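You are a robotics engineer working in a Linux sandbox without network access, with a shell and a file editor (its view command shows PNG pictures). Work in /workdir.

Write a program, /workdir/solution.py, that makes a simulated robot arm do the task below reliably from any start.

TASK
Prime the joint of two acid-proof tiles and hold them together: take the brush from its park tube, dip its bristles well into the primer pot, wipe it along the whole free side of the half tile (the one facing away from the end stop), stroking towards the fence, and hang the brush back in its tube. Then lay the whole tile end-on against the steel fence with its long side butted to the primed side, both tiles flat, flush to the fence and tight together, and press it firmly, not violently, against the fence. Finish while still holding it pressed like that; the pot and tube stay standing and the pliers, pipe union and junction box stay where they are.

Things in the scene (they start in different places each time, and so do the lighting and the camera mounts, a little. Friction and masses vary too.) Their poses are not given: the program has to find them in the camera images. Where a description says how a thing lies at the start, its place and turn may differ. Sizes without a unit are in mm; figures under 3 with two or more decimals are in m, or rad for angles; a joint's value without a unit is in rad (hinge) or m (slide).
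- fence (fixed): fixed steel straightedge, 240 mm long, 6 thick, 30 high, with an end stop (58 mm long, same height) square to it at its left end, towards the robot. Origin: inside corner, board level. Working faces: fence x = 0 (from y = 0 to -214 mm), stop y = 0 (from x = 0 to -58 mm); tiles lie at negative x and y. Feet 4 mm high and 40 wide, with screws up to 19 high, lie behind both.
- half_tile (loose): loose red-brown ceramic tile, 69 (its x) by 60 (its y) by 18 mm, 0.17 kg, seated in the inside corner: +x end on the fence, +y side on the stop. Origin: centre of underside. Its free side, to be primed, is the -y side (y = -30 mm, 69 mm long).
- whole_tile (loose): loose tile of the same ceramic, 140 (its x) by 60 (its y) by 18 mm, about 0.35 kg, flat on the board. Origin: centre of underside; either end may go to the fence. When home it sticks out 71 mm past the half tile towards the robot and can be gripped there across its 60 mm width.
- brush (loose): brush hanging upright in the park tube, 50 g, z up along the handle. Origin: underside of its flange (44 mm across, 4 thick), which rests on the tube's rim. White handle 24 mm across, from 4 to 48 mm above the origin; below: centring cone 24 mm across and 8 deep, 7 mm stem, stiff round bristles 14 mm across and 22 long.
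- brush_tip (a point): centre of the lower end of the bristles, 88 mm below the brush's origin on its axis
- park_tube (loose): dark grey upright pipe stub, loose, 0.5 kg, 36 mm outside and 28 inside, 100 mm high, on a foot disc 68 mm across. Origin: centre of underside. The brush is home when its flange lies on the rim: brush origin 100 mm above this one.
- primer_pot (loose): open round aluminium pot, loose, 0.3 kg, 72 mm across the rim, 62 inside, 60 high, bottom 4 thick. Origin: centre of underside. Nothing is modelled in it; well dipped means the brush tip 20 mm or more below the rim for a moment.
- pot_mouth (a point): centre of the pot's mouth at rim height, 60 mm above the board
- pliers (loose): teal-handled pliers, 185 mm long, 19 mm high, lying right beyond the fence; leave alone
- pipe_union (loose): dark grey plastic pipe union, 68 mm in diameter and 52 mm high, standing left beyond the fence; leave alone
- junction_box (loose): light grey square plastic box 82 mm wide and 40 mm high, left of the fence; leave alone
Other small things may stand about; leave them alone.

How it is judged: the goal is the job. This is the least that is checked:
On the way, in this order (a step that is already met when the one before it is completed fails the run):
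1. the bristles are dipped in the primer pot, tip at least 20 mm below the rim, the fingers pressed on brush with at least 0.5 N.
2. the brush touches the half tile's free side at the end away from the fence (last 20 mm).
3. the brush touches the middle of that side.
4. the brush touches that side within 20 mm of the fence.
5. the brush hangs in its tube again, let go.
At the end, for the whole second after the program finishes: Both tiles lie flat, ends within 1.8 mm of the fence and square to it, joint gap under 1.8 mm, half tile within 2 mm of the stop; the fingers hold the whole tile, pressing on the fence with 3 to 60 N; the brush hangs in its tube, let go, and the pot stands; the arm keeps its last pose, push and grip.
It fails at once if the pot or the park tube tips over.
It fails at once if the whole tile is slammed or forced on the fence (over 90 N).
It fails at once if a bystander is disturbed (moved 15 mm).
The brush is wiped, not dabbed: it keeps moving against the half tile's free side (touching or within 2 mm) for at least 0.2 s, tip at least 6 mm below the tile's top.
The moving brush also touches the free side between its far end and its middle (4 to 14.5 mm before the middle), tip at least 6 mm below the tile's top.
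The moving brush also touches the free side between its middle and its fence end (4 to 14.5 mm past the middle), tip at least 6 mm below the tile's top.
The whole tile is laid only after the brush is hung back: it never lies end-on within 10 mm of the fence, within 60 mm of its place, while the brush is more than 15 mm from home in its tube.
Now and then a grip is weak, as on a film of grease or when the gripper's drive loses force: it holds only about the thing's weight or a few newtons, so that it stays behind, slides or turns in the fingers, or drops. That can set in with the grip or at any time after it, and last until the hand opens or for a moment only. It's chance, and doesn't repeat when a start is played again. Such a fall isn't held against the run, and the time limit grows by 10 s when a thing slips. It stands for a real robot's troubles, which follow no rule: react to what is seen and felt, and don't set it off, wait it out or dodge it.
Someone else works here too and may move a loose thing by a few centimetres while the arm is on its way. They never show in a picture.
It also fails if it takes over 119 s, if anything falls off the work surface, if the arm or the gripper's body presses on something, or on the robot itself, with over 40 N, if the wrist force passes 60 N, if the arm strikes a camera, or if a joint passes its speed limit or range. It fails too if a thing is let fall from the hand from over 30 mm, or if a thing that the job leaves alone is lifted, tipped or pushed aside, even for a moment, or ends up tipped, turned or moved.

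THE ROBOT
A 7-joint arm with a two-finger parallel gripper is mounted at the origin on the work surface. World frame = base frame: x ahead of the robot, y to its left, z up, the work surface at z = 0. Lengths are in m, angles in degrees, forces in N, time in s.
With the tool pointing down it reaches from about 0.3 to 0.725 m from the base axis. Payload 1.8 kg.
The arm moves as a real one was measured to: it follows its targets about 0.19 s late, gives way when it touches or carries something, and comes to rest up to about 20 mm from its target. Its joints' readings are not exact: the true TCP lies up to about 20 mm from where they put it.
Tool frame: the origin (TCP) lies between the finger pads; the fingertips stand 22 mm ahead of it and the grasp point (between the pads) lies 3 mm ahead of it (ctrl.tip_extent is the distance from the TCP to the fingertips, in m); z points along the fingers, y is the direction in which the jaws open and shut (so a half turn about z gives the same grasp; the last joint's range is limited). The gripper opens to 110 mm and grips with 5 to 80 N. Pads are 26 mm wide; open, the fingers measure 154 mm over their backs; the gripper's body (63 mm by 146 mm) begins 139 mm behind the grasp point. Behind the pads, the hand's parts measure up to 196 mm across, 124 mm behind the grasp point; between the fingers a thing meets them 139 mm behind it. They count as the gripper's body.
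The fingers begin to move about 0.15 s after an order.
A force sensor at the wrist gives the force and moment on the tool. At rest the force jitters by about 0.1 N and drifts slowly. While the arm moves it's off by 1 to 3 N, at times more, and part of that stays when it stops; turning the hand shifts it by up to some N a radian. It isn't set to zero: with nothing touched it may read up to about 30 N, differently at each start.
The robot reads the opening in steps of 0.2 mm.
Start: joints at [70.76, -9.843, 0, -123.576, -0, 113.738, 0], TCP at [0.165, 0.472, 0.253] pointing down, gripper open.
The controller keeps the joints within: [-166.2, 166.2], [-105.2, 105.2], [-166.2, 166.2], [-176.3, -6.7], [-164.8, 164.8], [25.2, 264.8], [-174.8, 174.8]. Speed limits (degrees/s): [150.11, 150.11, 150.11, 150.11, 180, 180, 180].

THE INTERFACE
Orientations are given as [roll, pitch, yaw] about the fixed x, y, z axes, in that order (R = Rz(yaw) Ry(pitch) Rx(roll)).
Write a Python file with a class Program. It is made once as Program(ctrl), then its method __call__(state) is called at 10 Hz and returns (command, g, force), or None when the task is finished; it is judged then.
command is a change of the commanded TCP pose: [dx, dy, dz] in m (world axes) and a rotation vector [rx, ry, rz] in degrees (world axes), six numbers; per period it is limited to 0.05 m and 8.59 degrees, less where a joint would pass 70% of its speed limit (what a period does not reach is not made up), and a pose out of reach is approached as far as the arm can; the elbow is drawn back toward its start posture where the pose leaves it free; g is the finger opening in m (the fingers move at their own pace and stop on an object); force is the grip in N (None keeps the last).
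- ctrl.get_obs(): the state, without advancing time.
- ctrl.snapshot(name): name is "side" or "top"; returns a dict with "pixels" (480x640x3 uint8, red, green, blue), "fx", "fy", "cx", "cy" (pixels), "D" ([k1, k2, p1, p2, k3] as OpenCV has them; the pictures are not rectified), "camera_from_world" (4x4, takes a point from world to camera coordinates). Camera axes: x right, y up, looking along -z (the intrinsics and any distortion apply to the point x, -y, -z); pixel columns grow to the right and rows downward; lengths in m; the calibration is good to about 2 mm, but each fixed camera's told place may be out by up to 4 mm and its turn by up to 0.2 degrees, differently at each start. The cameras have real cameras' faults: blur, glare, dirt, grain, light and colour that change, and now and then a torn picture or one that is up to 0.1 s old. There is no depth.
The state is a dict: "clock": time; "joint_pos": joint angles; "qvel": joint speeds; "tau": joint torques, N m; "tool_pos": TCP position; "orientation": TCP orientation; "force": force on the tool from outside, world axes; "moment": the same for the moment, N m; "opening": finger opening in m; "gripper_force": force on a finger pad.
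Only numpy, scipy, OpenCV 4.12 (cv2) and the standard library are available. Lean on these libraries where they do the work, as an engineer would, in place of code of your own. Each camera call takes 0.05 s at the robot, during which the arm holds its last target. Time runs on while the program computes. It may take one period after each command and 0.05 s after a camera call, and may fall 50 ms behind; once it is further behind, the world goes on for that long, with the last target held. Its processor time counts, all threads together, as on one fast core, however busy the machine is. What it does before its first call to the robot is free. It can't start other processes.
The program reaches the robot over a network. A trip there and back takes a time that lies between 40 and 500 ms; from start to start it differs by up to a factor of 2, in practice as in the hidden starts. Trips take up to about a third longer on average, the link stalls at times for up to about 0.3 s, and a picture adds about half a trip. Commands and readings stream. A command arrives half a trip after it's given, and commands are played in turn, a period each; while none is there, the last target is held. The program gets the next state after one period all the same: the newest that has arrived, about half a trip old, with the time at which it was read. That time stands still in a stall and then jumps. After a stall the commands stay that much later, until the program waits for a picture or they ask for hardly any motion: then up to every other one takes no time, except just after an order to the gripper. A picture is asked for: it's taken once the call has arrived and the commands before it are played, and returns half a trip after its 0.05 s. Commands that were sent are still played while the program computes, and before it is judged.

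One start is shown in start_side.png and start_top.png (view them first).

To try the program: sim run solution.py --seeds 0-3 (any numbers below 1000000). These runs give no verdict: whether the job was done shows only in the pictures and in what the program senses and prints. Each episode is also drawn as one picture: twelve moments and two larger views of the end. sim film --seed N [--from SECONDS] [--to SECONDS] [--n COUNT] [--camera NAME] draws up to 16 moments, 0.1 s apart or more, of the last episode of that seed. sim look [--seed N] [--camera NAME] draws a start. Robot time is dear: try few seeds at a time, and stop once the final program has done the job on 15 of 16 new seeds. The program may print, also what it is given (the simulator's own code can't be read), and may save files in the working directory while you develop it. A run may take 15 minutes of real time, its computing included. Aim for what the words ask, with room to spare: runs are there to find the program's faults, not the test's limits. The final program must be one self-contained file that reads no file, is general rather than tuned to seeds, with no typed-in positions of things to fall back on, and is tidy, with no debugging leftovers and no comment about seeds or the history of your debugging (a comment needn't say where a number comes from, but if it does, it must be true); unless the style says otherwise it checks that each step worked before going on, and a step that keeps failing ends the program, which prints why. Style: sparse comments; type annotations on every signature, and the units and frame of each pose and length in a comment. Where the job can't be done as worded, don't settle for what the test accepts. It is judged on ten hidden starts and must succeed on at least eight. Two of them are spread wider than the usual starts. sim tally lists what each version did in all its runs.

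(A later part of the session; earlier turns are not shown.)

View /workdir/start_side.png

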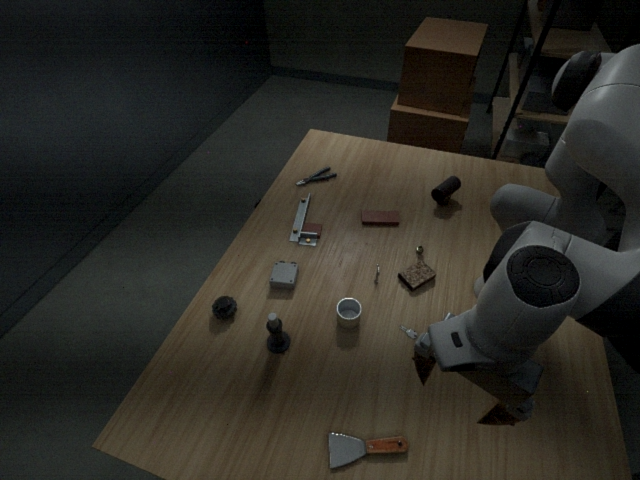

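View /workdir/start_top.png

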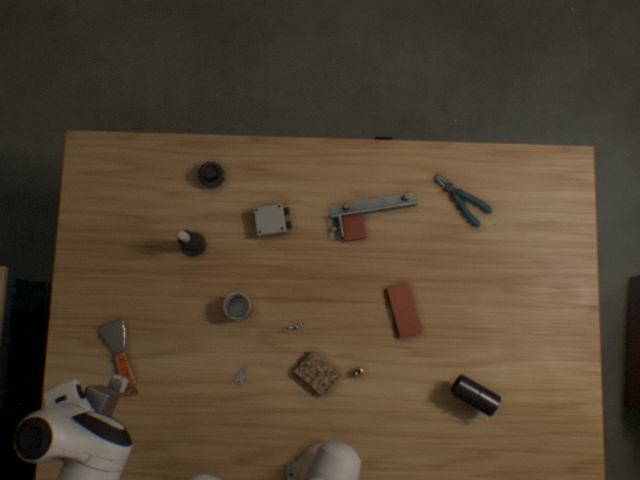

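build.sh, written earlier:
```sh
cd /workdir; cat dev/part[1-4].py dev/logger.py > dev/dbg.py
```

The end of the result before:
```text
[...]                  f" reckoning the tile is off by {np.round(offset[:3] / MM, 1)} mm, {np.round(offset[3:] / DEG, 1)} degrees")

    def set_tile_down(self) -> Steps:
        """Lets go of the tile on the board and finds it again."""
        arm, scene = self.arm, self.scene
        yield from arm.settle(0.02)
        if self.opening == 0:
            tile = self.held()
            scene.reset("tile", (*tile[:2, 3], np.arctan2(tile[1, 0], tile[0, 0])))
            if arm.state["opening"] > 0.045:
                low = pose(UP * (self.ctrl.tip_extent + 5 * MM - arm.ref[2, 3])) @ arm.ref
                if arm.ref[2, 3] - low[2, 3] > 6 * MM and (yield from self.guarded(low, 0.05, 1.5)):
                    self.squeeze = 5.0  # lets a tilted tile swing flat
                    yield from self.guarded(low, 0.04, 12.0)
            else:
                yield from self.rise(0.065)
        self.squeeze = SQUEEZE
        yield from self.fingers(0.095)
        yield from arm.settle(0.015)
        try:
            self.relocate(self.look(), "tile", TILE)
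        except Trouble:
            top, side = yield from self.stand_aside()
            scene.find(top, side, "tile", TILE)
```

```bash
cd /workdir && cat dev/build.sh dev/ed.py; wc -l dev/part*.py; cat dev/part1.py dev/part2.py
```

```bash
cd /workdir && cat dev/part3.py
```

```bash
cd /workdir && head -c 28000 dev/part4.py
```

```bash
cd /workdir && tail -c +28001 dev/part4.py
```

```text
cd /workdir; cat dev/part[1-4].py dev/logger.py > dev/dbg.py
cat dev/part[1-4].py | grep -v "DEBUG" > solution.py
class F:
    def __init__(s,p): s.p=p; s.s=open(p).read()
    def rep(s,a,b):
        assert a in s.s,a
        s.s=s.s.replace(a,b); s.save()
    def cut(s,a,b,new):
        i=s.s.index(a); j=s.s.index(b,i); s.s=s.s[:i]+new+s.s[j:]; s.save()
    def save(s): open(s.p,'w').write(s.s)
  211 dev/part1.py
  274 dev/part2.py
  135 dev/part3.py
  624 dev/part4.py
 1244 total
"""Prime the joint of two tiles and press them together against the fence.

Lengths are in m, angles in rad, forces in N. A pose is a 4x4 matrix that takes points from a body's
frame to the world (robot base) frame, unless a comment names other frames.
"""
from __future__ import annotations

from collections import deque
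from functools import lru_cache
from itertools import product
from typing import Any, Callable, Generator, Iterable, Sequence

import cv2
import numpy as np
from scipy.linalg import block_diag
from scipy.spatial import ConvexHull
from scipy.spatial.transform import Rotation

cv2.setNumThreads(1)
Array = np.ndarray
Steps = Generator[Array, None, Any]
MM, DEG, PERIOD = 1e-3, np.pi / 180, 0.1


# ---------------------------------------------------------------- geometry

def pose(xyz: Sequence[float] = (0, 0, 0), rotvec: Sequence[float] = (0, 0, 0)) -> Array:
    """xyz (m) and rotvec (rad) are in the parent frame."""
    out = np.eye(4)
    out[:3, :3] = cv2.Rodrigues(np.array(rotvec, float))[0]
    out[:3, 3] = xyz
    return out


def apply(frame: Array, points: Any) -> Array:
    """Takes points (m) from a frame to its parent."""
    return np.asarray(points) @ frame[:3, :3].T + frame[:3, 3]


def shifted(frame: Array, twist: Array) -> Array:
    """Moves a pose by [shift (m), turn about its own origin (rad)], world axes."""
    out = pose(frame[:3, 3] + twist[:3], twist[3:])
    out[:3, :3] = out[:3, :3] @ frame[:3, :3]
    return out


def between(start: Array, end: Array) -> Array:
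    """The twist (m, rad, world axes) that takes one pose to the other."""
    turn = Rotation.from_matrix(end[:3, :3] @ start[:3, :3].T).as_rotvec()
    return np.r_[end[:3, 3] - start[:3, 3], turn]


def down(xyz: Sequence[float], yaw: float) -> Array:
    """Tool pose pointing straight down at xyz (m, world), turned by yaw (rad)."""
    return pose(xyz, (0, 0, yaw)) @ np.diag([1.0, -1, -1, 1])


LINKS = ((0, .333, 0), (0, 0, -90), (0, .316, 90), (.0825, 0, 90),
         (-.0825, .384, -90), (0, 0, 90), (.088, 0, 90))  # modified DH: a (m), d (m), alpha (degrees)
TOOL_LENGTH = 0.3263  # m, last joint frame to TCP


def joint_frames(joints: Array) -> list[Array]:
    """World poses of the seven joints and, last, of the TCP."""
    frame, frames = np.eye(4), []
    for (a, d, alpha), angle in zip(LINKS, joints):
        c, s, ca, sa = np.cos(angle), np.sin(angle), np.cos(alpha * DEG), np.sin(alpha * DEG)
        frame = frame @ np.array([[c, -s, 0, a], [s * ca, c * ca, -sa, -sa * d],
                                  [s * sa, c * sa, ca, ca * d], [0, 0, 0, 1]])
        frames.append(frame)
    return frames + [frame @ pose((0, 0, TOOL_LENGTH))]


def jacobian(joints: Array) -> Array:
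    """TCP twist (m, rad, world axes) per joint angle (rad)."""
    frames = np.array(joint_frames(joints))
    axes = frames[:7, :3, 2]
    return np.vstack([np.cross(axes, frames[7, :3, 3] - frames[:7, :3, 3]).T, axes.T])


class Solid:
    """A convex part with points sampled along its edges (m, body frame)."""

    def __init__(self, corners_mm: Any, drawn: bool = True) -> None:
        corners = np.asarray(corners_mm, float) * MM
        hull = ConvexHull(corners)
        self.planes = np.unique(hull.equations.round(7), axis=0)
        rows = [np.zeros((0, 12))]
        for face, others in enumerate(hull.neighbors if drawn else ()):
            for k, other in enumerate(others):
                normals = hull.equations[[face, other], :3]
                if other > face and normals[0] @ normals[1] < 0.9999:
                    a, b = corners[np.delete(hull.simplices[face], k)]
                    length = np.linalg.norm(b - a)
                    count = max(1, round(length / (5 * MM)))
                    along = (np.arange(count)[:, None] + 0.5) / count
                    rest = np.r_[(b - a) / length, normals.ravel()]
                    rows.append(np.c_[a + along * (b - a), np.tile(rest, (count, 1))])
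        self.points, self.tangents, self.left, self.right = np.hsplit(np.vstack(rows), 4)
        self.sharp = np.sum(self.left * self.right, axis=1) < 0.7

    def outline(self, eye: Array) -> Array:
        """Which edge points show from eye (m, body frame)."""
        rays = eye - self.points
        left, right = np.sum(rays * self.left, axis=1) > 0, np.sum(rays * self.right, axis=1) > 0
        return (left != right) | (left & self.sharp)

    def hides(self, points: Array, eye: Array) -> Array:
        """Which points lie in or behind this part, seen from eye (m, body frame)."""
        outside = points @ self.planes[:, :3].T + self.planes[:, 3] + 0.2 * MM
        rate = (eye - points) @ self.planes[:, :3].T + 1e-12
        cross = -outside / rate
        enter = np.where(rate < 0, cross, 0).max(axis=1, initial=0)
        return enter < np.where(rate > 0, cross, 1).min(axis=1, initial=1)


def box(x: Sequence[float], y: Sequence[float], z: Sequence[float], drawn: bool = True) -> Solid:
    """Extents in mm, body frame."""
    return Solid(list(product(x, y, z)), drawn)


def cylinder(diameter: float, z: Sequence[float], x: float = 0, y: float = 0, drawn: bool = True) -> Solid:
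    """Upright cylinder; mm, body frame."""
    angles = np.linspace(0, 2 * np.pi, int(np.clip(diameter * 0.6, 12, 40)), endpoint=False)
    ring = (diameter / 2 + 0.1) * np.c_[np.cos(angles), np.sin(angles)] + (x, y)
    return Solid([(*point, height) for point in ring for height in z], drawn)


@lru_cache(maxsize=None)
def hand_parts(opening: int) -> list[Solid]:
    """The hand as the cameras see it; mm, tool frame."""
    profile = ((0, -96.5), (37, -96.5), (37, -60), (21, -18), (1.5, 22), (0, 22))
    parts = list(PALM)
    for side in (-1, 1):
        parts.append(Solid([(x, side * (opening / 2 + y), z) for x in (-12.7, 12.7) for y, z in profile]))
        parts.append(box((-13, 13), side * (opening / 2 + np.array([11.5, 40.5])), (-120, -96.5)))
    return parts


# Shapes in mm, each in its own frame. Parts that are not drawn only hide others.
PALM = [box((-24, 24), (-70, 70), (-205, -137)), cylinder(96, (-440, -222), drawn=False),
        Solid([((u - v) * .707, (u + v) * .707, z) for u, v, z in product((0, 88), (-32, 32), (-275, -225))], False)]
FENCE = [box((0, 6), (-214, 26), (0, 30)), box((-58, 0), (0, 6), (0, 30)), box((6, 40), (-214, 26), (0, 4)),
         box((-58, 0), (6, 40), (0, 4)), box((-69, 0), (-60, 0), (0, 18))]
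TILE = [box((-70, 70), (-30, 30), (0, 18))]
POT = [cylinder(70, (0, 60))]
TUBE = [cylinder(68, (0, 6)), cylinder(36, (6, 100))]
PARKED = TUBE + [cylinder(44, (100, 104)), cylinder(24, (104, 148))]
BRUSH = [cylinder(43, (0.5, 4)), cylinder(24, (4, 48)), cylinder(7, (-66, -8)), cylinder(14, (-88, -66))]


# ---------------------------------------------------------------- vision

class Shot:
    """A picture, its edge maps and the arm's readings when it was taken."""

    def __init__(self, camera: str, data: dict, state: dict) -> None:
        self.camera, self.data = camera, data
        self.joints = np.radians(state["joint_pos"])
        self.opening = state["opening"]  # m
        image = cv2.GaussianBlur(data["pixels"].astype(np.float32), (0, 0), 0.6) + 3
        board = np.array(list(product(np.linspace(.35, .75, 15), np.linspace(-.4, .4, 25), [0])))  # m, world
        wood = np.median(sample(image, self.project(data["camera_from_world"], board)), axis=0)
        self.colour = image / wood
        light = cv2.blur(cv2.transform(self.colour, np.full((1, 3), 1 / 3)), (25, 25))
        mix = np.array([[1 / 3, 1 / 3, 1 / 3], [1.6, -1.6, 0], [-.4, -.4, .8]])
        features = cv2.transform(self.colour, mix) / light[..., None]
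        gx, gy = (cv2.Scharr(features, -1, *order, scale=1 / 32) for order in ((1, 0), (0, 1)))
        self.tensor = cv2.merge([cv2.transform(p, np.ones((1, 3))) for p in (gx * gx, gy * gy, gx * gy)])
        xx, yy, xy = cv2.split(self.tensor)
        self.direction = cv2.merge([xx - yy, 2 * xy]) / (xx + yy + EDGE_FLOOR ** 2)[..., None]

    def project(self, camera_from_body: Array, points: Array) -> Array:
        """Pixels of points (m, body frame)."""
        local = apply(camera_from_body, points)
        plane = local[..., :2] * (1, -1) / -local[..., 2:]
        r2 = np.sum(plane ** 2, axis=-1, keepdims=True)
        data = self.data
        k1, k2, _, _, k3 = data["D"]
        return plane * (1 + r2 * (k1 + r2 * (k2 + r2 * k3))) * (data["fx"], data["fy"]) + (data["cx"], data["cy"])

    def agreement(self, pixels: Array, normals: Array) -> Array:
        """How well the picture's edges match an outline (last axes: point, xy), from -1 to 1."""
        doubled = np.c_[normals[:, 0] ** 2 - normals[:, 1] ** 2, 2 * normals[:, 0] * normals[:, 1]]
        found = sample(self.direction, pixels)
        return found.reshape(*found.shape[:-2], -1) @ doubled.ravel().astype(np.float32) / len(normals)

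    def edge_offsets(self, pixels: Array, normals: Array, reach: float) -> tuple[Array, Array]:
        """Distance (pixels, along the normals) to the best edge near each point, and its weight."""
        steps = np.arange(-reach - 0.5, reach + 0.6, 0.5)
        tensor = sample(self.tensor, pixels[:, None] + steps[:, None] * normals[:, None], cv2.INTER_CUBIC)
        nx, ny = normals[:, :1], normals[:, 1:]
        across = tensor[..., 0] * nx * nx + tensor[..., 1] * ny * ny + 2 * tensor[..., 2] * nx * ny
        slope = np.sqrt(np.maximum(across, 0))
        before, at, after = slope[:, :-2], slope[:, 1:-1], slope[:, 2:]
        clean = np.clip((2 * across - tensor[..., 0] - tensor[..., 1]), 0, None) / (np.abs(across) + EDGE_FLOOR ** 2)
        weight = clean[:, 1:-1] * ((at >= before) & (at > after))
        pick = np.arange(len(pixels)), np.argmax(weight * np.exp(-(steps[1:-1] / reach) ** 2), axis=1)
        fine = 0.25 * (before - after)[pick] / np.minimum((before - 2 * at + after)[pick], -1e-9)
        return steps[1:-1][pick[1]] + np.clip(fine, -0.25, 0.25), weight[pick]


EDGE_FLOOR = 0.034  # relative contrast per pixel below which an edge fades out
EDGE_NOISE = 0.9  # pixels, of one edge point
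VIEW_NOISE = np.array([0.02, 0.25, 0.25])  # common to a whole outline: relative size, shift in pixels
DEBUG = False


def sample(image: Array, pixels: Array, mode: int = cv2.INTER_LINEAR) -> Array:
    grid = pixels.reshape(-1, pixels.shape[-2], 2).astype(np.float32)
    return cv2.remap(image, grid, None, mode).reshape(*pixels.shape[:-1], -1)


class Trouble(Exception):
    """A step did not work."""


class Scene:
    """Kalman filter over joint offsets, camera errors and the things' poses, fed by edges in pictures."""

    PRIOR = {  # standard deviations (m, rad)
        "joints": [0.8 * DEG] * 7,
        "side": [2.5 * MM] * 3 + [0.13 * DEG] * 3,
        "top": [2.5 * MM] * 3 + [0.13 * DEG] * 3,
        "slack": [0.7 * MM] * 3,  # what the joint offsets leave unexplained, world
        "fence": [0.02, 0.02, 5 * DEG],  # x, y, yaw, world
        "tile": [0.02, 0.02, 5 * DEG],
        "tube": [0.02, 0.02],
        "pot": [0.02, 0.02],
        "held": [6 * MM, 0.1 * MM, 6 * MM, 0.1 * DEG, 6 * DEG, 0.1 * DEG],  # shift from the expected grip, tool frame
        "brush": [0.015] * 3 + [15 * DEG] * 2,  # fallen: middle of the handle (world), heading, tilt from upright
    }

    def __init__(self) -> None:
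        ends = np.cumsum([len(sigma) for sigma in self.PRIOR.values()])
        self.index = {name: np.arange(end - len(self.PRIOR[name]), end) for name, end in zip(self.PRIOR, ends)}
        self.mean = np.zeros(ends[-1])
        self.cov = np.diag(np.concatenate(list(self.PRIOR.values())) ** 2)
        self.grip = np.eye(4)  # expected pose of the held thing in the tool frame

    def get(self, name: str) -> Array:
        return self.mean[self.index[name]]

    def reset(self, name: str, value: Any = None, share: float = 1.0) -> None:
        """Sets a quantity's uncertainty to a share of what it was at the start."""
        index = self.index[name]
        self.cov[index, :] = self.cov[:, index] = 0
        self.cov[index, index] = np.square(self.PRIOR[name]) * share ** 2
        if value is not None:
            self.mean[index] = value

    def place(self, name: str, joints: Array | None = None, mean: Array | None = None) -> Array:
        """World pose of a thing, of the hand, or of what the hand holds."""
        mean = self.mean if mean is None else mean
        if name == "held":
            slip = mean[self.index["held"]]
            return self.place("hand", joints, mean) @ pose(slip[:3], slip[3:]) @ self.grip
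        if name == "hand":
            return pose(mean[self.index["slack"]]) @ joint_frames(joints + mean[self.index["joints"]])[7]
        if name == "brush":
            *middle, heading, tilt = mean[self.index["brush"]]
            return pose(middle, (0, 0, heading)) @ pose((0, 0, 0), (0, tilt, 0)) @ pose((0, 0, -0.026))
        x, y, *yaw = mean[self.index[name]]
        return pose((x, y, 0), (0, 0, sum(yaw)))

    def view(self, shot: Shot, mean: Array | None = None) -> Array:
        """Corrected camera-from-world transform."""
        error = (self.mean if mean is None else mean)[self.index[shot.camera]]
        return pose(error[:3], error[3:]) @ shot.data["camera_from_world"]

    def pixels(self, shot: Shot, name: str, points: Any, mean: Array | None = None) -> Array:
        """Pixels of points (m, the named thing's frame)."""
        return shot.project(self.view(shot, mean) @ self.place(name, shot.joints, mean), points)

    def outline(self, shot: Shot, name: str, parts: list[Solid], mean: Array) -> tuple[Array, Array, Array]:
        """Visible edge points (m, body frame), their pixels and their normals in the picture."""
        body = self.place(name, shot.joints, mean)
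        camera = self.view(shot, mean) @ body
        eye = np.linalg.inv(camera)[:3, 3]
        shown = [part.outline(eye) for part in parts]
        points = np.vstack([part.points[mask] for part, mask in zip(parts, shown)])
        tangents = np.vstack([part.tangents[mask] for part, mask in zip(parts, shown)])
        hidden = np.any([part.hides(points, eye) for part in parts], axis=0)
        screens = {"hand": hand_parts(round(shot.opening / MM))}
        if name in ("tile", "held", "brush"):
            screens.update(fence=FENCE, pot=POT, tube=TUBE)
        elif name == "pot":
            screens.update(tube=TUBE)
        for other in screens.keys() - {name}:
            to_other = np.linalg.inv(self.place(other, shot.joints, mean)) @ body
            if np.linalg.norm(to_other[:3, 3]) < 0.3:
                there = apply(to_other, points), apply(to_other, eye)
                hidden |= np.any([part.hides(*there) for part in screens[other]], axis=0)
        pixels = shot.project(camera, points)
        along = shot.project(camera, points + MM * tangents) - pixels
        length = np.linalg.norm(along, axis=1)
        keep = ~hidden & (length > 0.3 * length.max()) & np.all((pixels > 4) & (pixels < (635, 475)), axis=1)
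        return points[keep], pixels[keep], (along[:, ::-1] * (-1, 1) / length[:, None])[keep]

    def match(self, shot: Shot, name: str, parts: list[Solid], radius: float, mean: Array | None = None,
              step: float = 1.0) -> tuple[float, Array]:
        """Best agreement of a thing's outline within radius (pixels), and the shift (pixels) that gives it."""
        _, pixels, normals = self.outline(shot, name, parts, self.mean if mean is None else mean)
        if len(pixels) < 12:
            return 0.0, np.zeros(2)
        few = slice(None, None, 1 + len(pixels) // 130)
        line = np.arange(-(radius // step), radius // step + 1, dtype=np.float32) * step
        shifts = np.dstack(np.meshgrid(line, line)).reshape(-1, 2)
        scores = shot.agreement(pixels[few].astype(np.float32) + shifts[:, None], normals[few])
        best = np.argmax(scores - 0.002 * np.linalg.norm(shifts, axis=1))
        return float(scores[best]), shifts[best]

    def slopes(self, function: Callable[[Array], Array], mean: Array, names: Iterable[str]) -> Array:
        """Derivatives of a function of the state; the last axis runs over the state."""
        base = function(mean)
        out = np.zeros((*base.shape, len(mean)))
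        for i in np.concatenate([self.index[name] for name in names]):
            nudged = mean.copy()
            nudged[i] += 1e-5
            out[..., i] = (function(nudged) - base) / 1e-5
        return out

    def search(self, shot: Shot, name: str, parts: list[Solid], radius: float, span: float) -> tuple[float, Array, Array]:
        """Best agreement within radius (pixels) and a turn of span (degrees); its shift (pixels) and state."""
        def attempt(turn: float) -> tuple[float, Array, Array, float]:
            mean = self.mean.copy()
            if turn:
                mean[self.index[name][4 if name == "held" else 2]] += turn * DEG
            score, shift = self.match(shot, name, parts, radius, mean)
            return score - 0.002 * abs(turn), shift, mean, turn

        def best(attempts: list[tuple]) -> tuple[float, Array, Array, float]:
            return max(attempts, key=lambda found: found[0])

        found = best([attempt(turn) for turn in np.arange(-(span // 4), span // 4 + 1) * 4])
        for step in (2, 1, 0.5) if span else ():
            found = best([found, attempt(found[3] - step), attempt(found[3] + step)])
        return found[:3]

    def observe(self, shot: Shot, name: str, parts: list[Solid], radius: float, span: float = 0,
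                least: float = 0.3) -> float:
        """Searches for a thing, fits its edges and updates the filter; returns the agreement, or 0 if under least."""
        own = {"hand": ["joints", "slack"], "held": ["joints", "slack", "held"]}.get(name, [name])
        score, shift, mean = self.search(shot, name, parts, radius, span)
        if score < 0.7 * least:
            return 0.0
        prior = np.linalg.inv(self.cov)
        for reach in (2.5, 2.0, 1.5):
            points, pixels, normals = self.outline(shot, name, parts, mean)
            if len(points) < 12:
                return 0.0
            offsets, weight = shot.edge_offsets(pixels + shift, normals, reach)
            offsets += normals @ shift
            slopes = self.slopes(lambda state: self.pixels(shot, name, points, state), mean, own + [shot.camera])
            swell = np.sum(normals * (pixels - pixels.mean(axis=0)), axis=1)
            rows = np.c_[np.einsum("pa,pas->ps", normals, slopes), swell, normals]
            misfit = offsets - normals @ shift
            offsets += rows[:, :-3] @ (mean - self.mean)
            for _ in range(4):
                weighted = rows.T * weight / (1 + (misfit / 0.6) ** 2) / EDGE_NOISE ** 2
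                information = weighted @ rows + block_diag(prior, np.diag(VIEW_NOISE ** -2))
                change = np.linalg.solve(information, weighted @ offsets)
                misfit = offsets - rows @ change
            mean, shift = self.mean + change[:-3], change[-2:]
        _, pixels, normals = self.outline(shot, name, parts, mean)
        score = float(shot.agreement(pixels + shift, normals)) if len(pixels) >= 12 else 0.0
        if score < least:
            return 0.0
        self.mean, self.cov = mean, np.linalg.inv(information)[:-3, :-3]
        return score

    def constrain(self, gap: Callable[[Array], Array], sigma: float) -> None:
        """Updates the filter with a touch: gap (m), a function of the state, is zero."""
        row = self.slopes(gap, self.mean, self.index)
        gain = self.cov @ row / (row @ self.cov @ row + sigma ** 2)
        self.mean = self.mean - gain * gap(self.mean)
        self.cov = self.cov - np.outer(gain, row @ self.cov)

    def on_board(self, shot: Shot, pixels: Array, height: float) -> Array:
        """World xy (m) of what shows at these pixels, if it lies at this height (m)."""
        data, frame = shot.data, np.linalg.inv(self.view(shot))
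        matrix = np.array([[data["fx"], 0, data["cx"]], [0, data["fy"], data["cy"]], [0, 0, 1]])
        plane = cv2.undistortPoints(np.reshape(pixels, (-1, 1, 2)).astype(float), matrix, data["D"])[:, 0]
        rays = np.c_[plane * (1, -1), -np.ones(len(plane))] @ frame[:3, :3].T
        return frame[:2, 3] + rays[:, :2] * (height - frame[2, 3]) / rays[:, 2:]

    def refine(self, shot: Shot, name: str, parts: list[Solid], guess: Array, radius: float,
               step: float = 1.0) -> tuple[float, Array]:
        """Agreement and state (m, rad, world) of the best match near a guess; the filter is not changed."""
        mean = self.mean.copy()
        mean[self.index[name]] = guess
        score, shift = self.match(shot, name, parts, radius, mean, step)
        centre = np.mean([part.points.mean(axis=0) for part in parts], axis=0)
        pixel = self.pixels(shot, name, centre, mean)
        height = apply(self.place(name, mean=mean), centre)[2]
        before, after = self.on_board(shot, np.array([pixel, pixel + shift]), height)
        return score, np.r_[guess[:2] + after - before, guess[2:]]

    def shade(self, shot: Shot, name: str, guess: Array, radius: float, height: float) -> float:
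        """Blue brightness of a level disc (m, on a thing's axis) over that of the board around the thing."""
        mean = self.mean.copy()
        mean[self.index[name]] = guess
        angles = np.linspace(0, 2 * np.pi, 24, endpoint=False)
        ring = np.c_[np.cos(angles), np.sin(angles), np.zeros(24)]
        disc, board = (np.median(sample(shot.colour, self.pixels(shot, name, points, mean))[:, 2])
                       for points in (ring * radius + (0, 0, height), ring * 0.055))
        return float(disc / max(board, 1e-3))

    def red_patches(self, shot: Shot) -> list[tuple[Array, float]]:
        """[x, y, yaw of the long axis] (m, rad, world) and length (m) of each tile-coloured patch."""
        redness = cv2.GaussianBlur(np.log(shot.colour[..., 0] / shot.colour[..., 1]), (0, 0), 1)
        redness -= (cv2.medianBlur(np.clip(redness * 150 + 100, 0, 255).astype(np.uint8), 75) - 100.0) / 150
        patches = []
        for level in (0.3, 0.18, 0.08):
            mask = cv2.morphologyEx((redness > level).astype(np.uint8), cv2.MORPH_OPEN, np.ones((6, 6), np.uint8))
            for contour in cv2.findContours(mask, cv2.RETR_EXTERNAL, cv2.CHAIN_APPROX_NONE)[0]:
                centre, size, angle = cv2.minAreaRect(self.on_board(shot, contour, 0.015).astype(np.float32))
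                yaw = (angle + (90 if size[1] > size[0] else 0) + 90) % 180 - 90
                new = all(np.linalg.norm(centre - patch[:2]) > 0.008 for patch, _ in patches)
                if new and min(size) > 0.035 and max(size) < 0.2 and centre[0] > 0.2 and np.hypot(*centre) < 0.85:
                    patches.append((np.r_[centre, yaw * DEG], max(size)))
        return patches

    def guesses(self, top: Shot, side: Shot, name: str, parts: list[Solid]) -> list[Array]:
        """Likely states (m, rad, world) of a thing."""
        found = []
        if name in ("tube", "pot"):
            cells = product(np.arange(0.3, 0.8, 0.11), np.arange(-0.5, 0.6, 0.11))
            found = [self.refine(top, name, parts, np.array(cell), 24, 1.5) for cell in cells]
            if name == "pot":
                found = [match for match in found if np.linalg.norm(match[1] - self.get("tube")) > 0.05]
        for patch, length in self.red_patches(top) + self.red_patches(side) if not found else ():
            if name == "tile" and length > 0.085:
                found += [self.refine(top, name, parts, patch + (0, 0, turn * DEG), 8) for turn in (-4, 0, 4)]
            if name == "fence" and length < 0.105 and max((score for score, _ in found), default=0) < 0.55:
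                for yaw in np.arange(-45, 46, 3) * DEG:
                    corner = apply(pose((*patch[:2], 0), (0, 0, yaw)), (0.0345, 0.03, 0))
                    found.append(self.refine(top, name, parts, np.r_[corner[:2], yaw], 5))
        return [guess for _, guess in sorted(found, key=lambda match: -match[0])[:8]]

    def find(self, top: Shot, side: Shot, name: str, parts: list[Solid]) -> None:
        """Searches the whole board for a thing."""
        def merit(guess: Array) -> float:
            score = self.refine(top, name, parts, guess, 2)[0] + self.refine(side, name, parts, guess, 5)[0]
            if name == "pot":
                score += min(0.0, np.log(self.shade(top, name, guess, 0.022, 0.04) / 0.8))
            if name == "tube":
                score += min(0.0, np.log(self.shade(top, name, guess, 0.005, 0.148) / 1.1))
            return score

        guesses = self.guesses(top, side, name, parts)
        if guesses:
            self.reset(name, max(guesses, key=merit))
            span = 4 if name in ("fence", "tile") else 0
            score = self.observe(top, name, parts, 5, span, least=0.2) + self.observe(side, name, parts, 5, least=0.2)
            if DEBUG: print(name, round(score, 2), self.get(name))
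            if score > 0.7:
                return
        raise Trouble(f"the {name} does not show in the pictures")

    def find_fallen_brush(self, top: Shot, side: Shot, earlier: Shot) -> None:
        """Looks for the white handle where the top picture has changed, then for the way the brush lies."""
        change = np.log(top.colour[..., 2] / earlier.colour[..., 2])
        change -= cv2.blur(change, (61, 61))
        whiteness = top.colour[..., 2] / cv2.blur(top.colour[..., 2], (61, 61))
        salience = cv2.GaussianBlur(np.minimum(change, np.log(whiteness) + 0.2), (0, 0), 2.5)
        rows, columns = np.nonzero((salience == cv2.dilate(salience, np.ones((15, 15)))) & (salience > 0.1))
        peaks = np.c_[columns, rows][np.argsort(-salience[rows, columns])]
        spots = self.on_board(top, peaks, 0.02) if len(peaks) else np.zeros((0, 2))  # m, world
        for peak in peaks[(spots[:, 0] > 0.27) & (np.linalg.norm(spots, axis=1) < 0.85)][:4]:
            found = []
            for tilt, heading in product(np.radians([20, 35, 50, 65, 80, 103]), np.radians(range(0, 360, 15))):
                height = max(0.114 * np.cos(tilt) + 0.007 * np.sin(tilt), 0.017)  # m, with the brush on the board
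                guess = np.r_[self.on_board(top, peak, height)[0], height, heading, tilt]
                found.append(self.refine(top, "brush", BRUSH, guess, 4))
            found.sort(key=lambda match: -match[0])
            merits = [score + self.refine(side, "brush", BRUSH, guess, 6)[0] for score, guess in found[:12]]
            if DEBUG: print("fallen", peak, found[np.argmax(merits)], max(merits))
            if max(merits) > 0.65:
                self.reset("brush", found[np.argmax(merits)][1])
                scores = [self.observe(shot, "brush", BRUSH, 5, least=0.25) for shot in (top, side, top, side)]
                if DEBUG: print(scores, self.get("brush"))
                if min(scores[2:]) > 0.3 and sum(scores[2:]) > 0.8:
                    return
        raise Trouble("the brush is nowhere to be seen")
```

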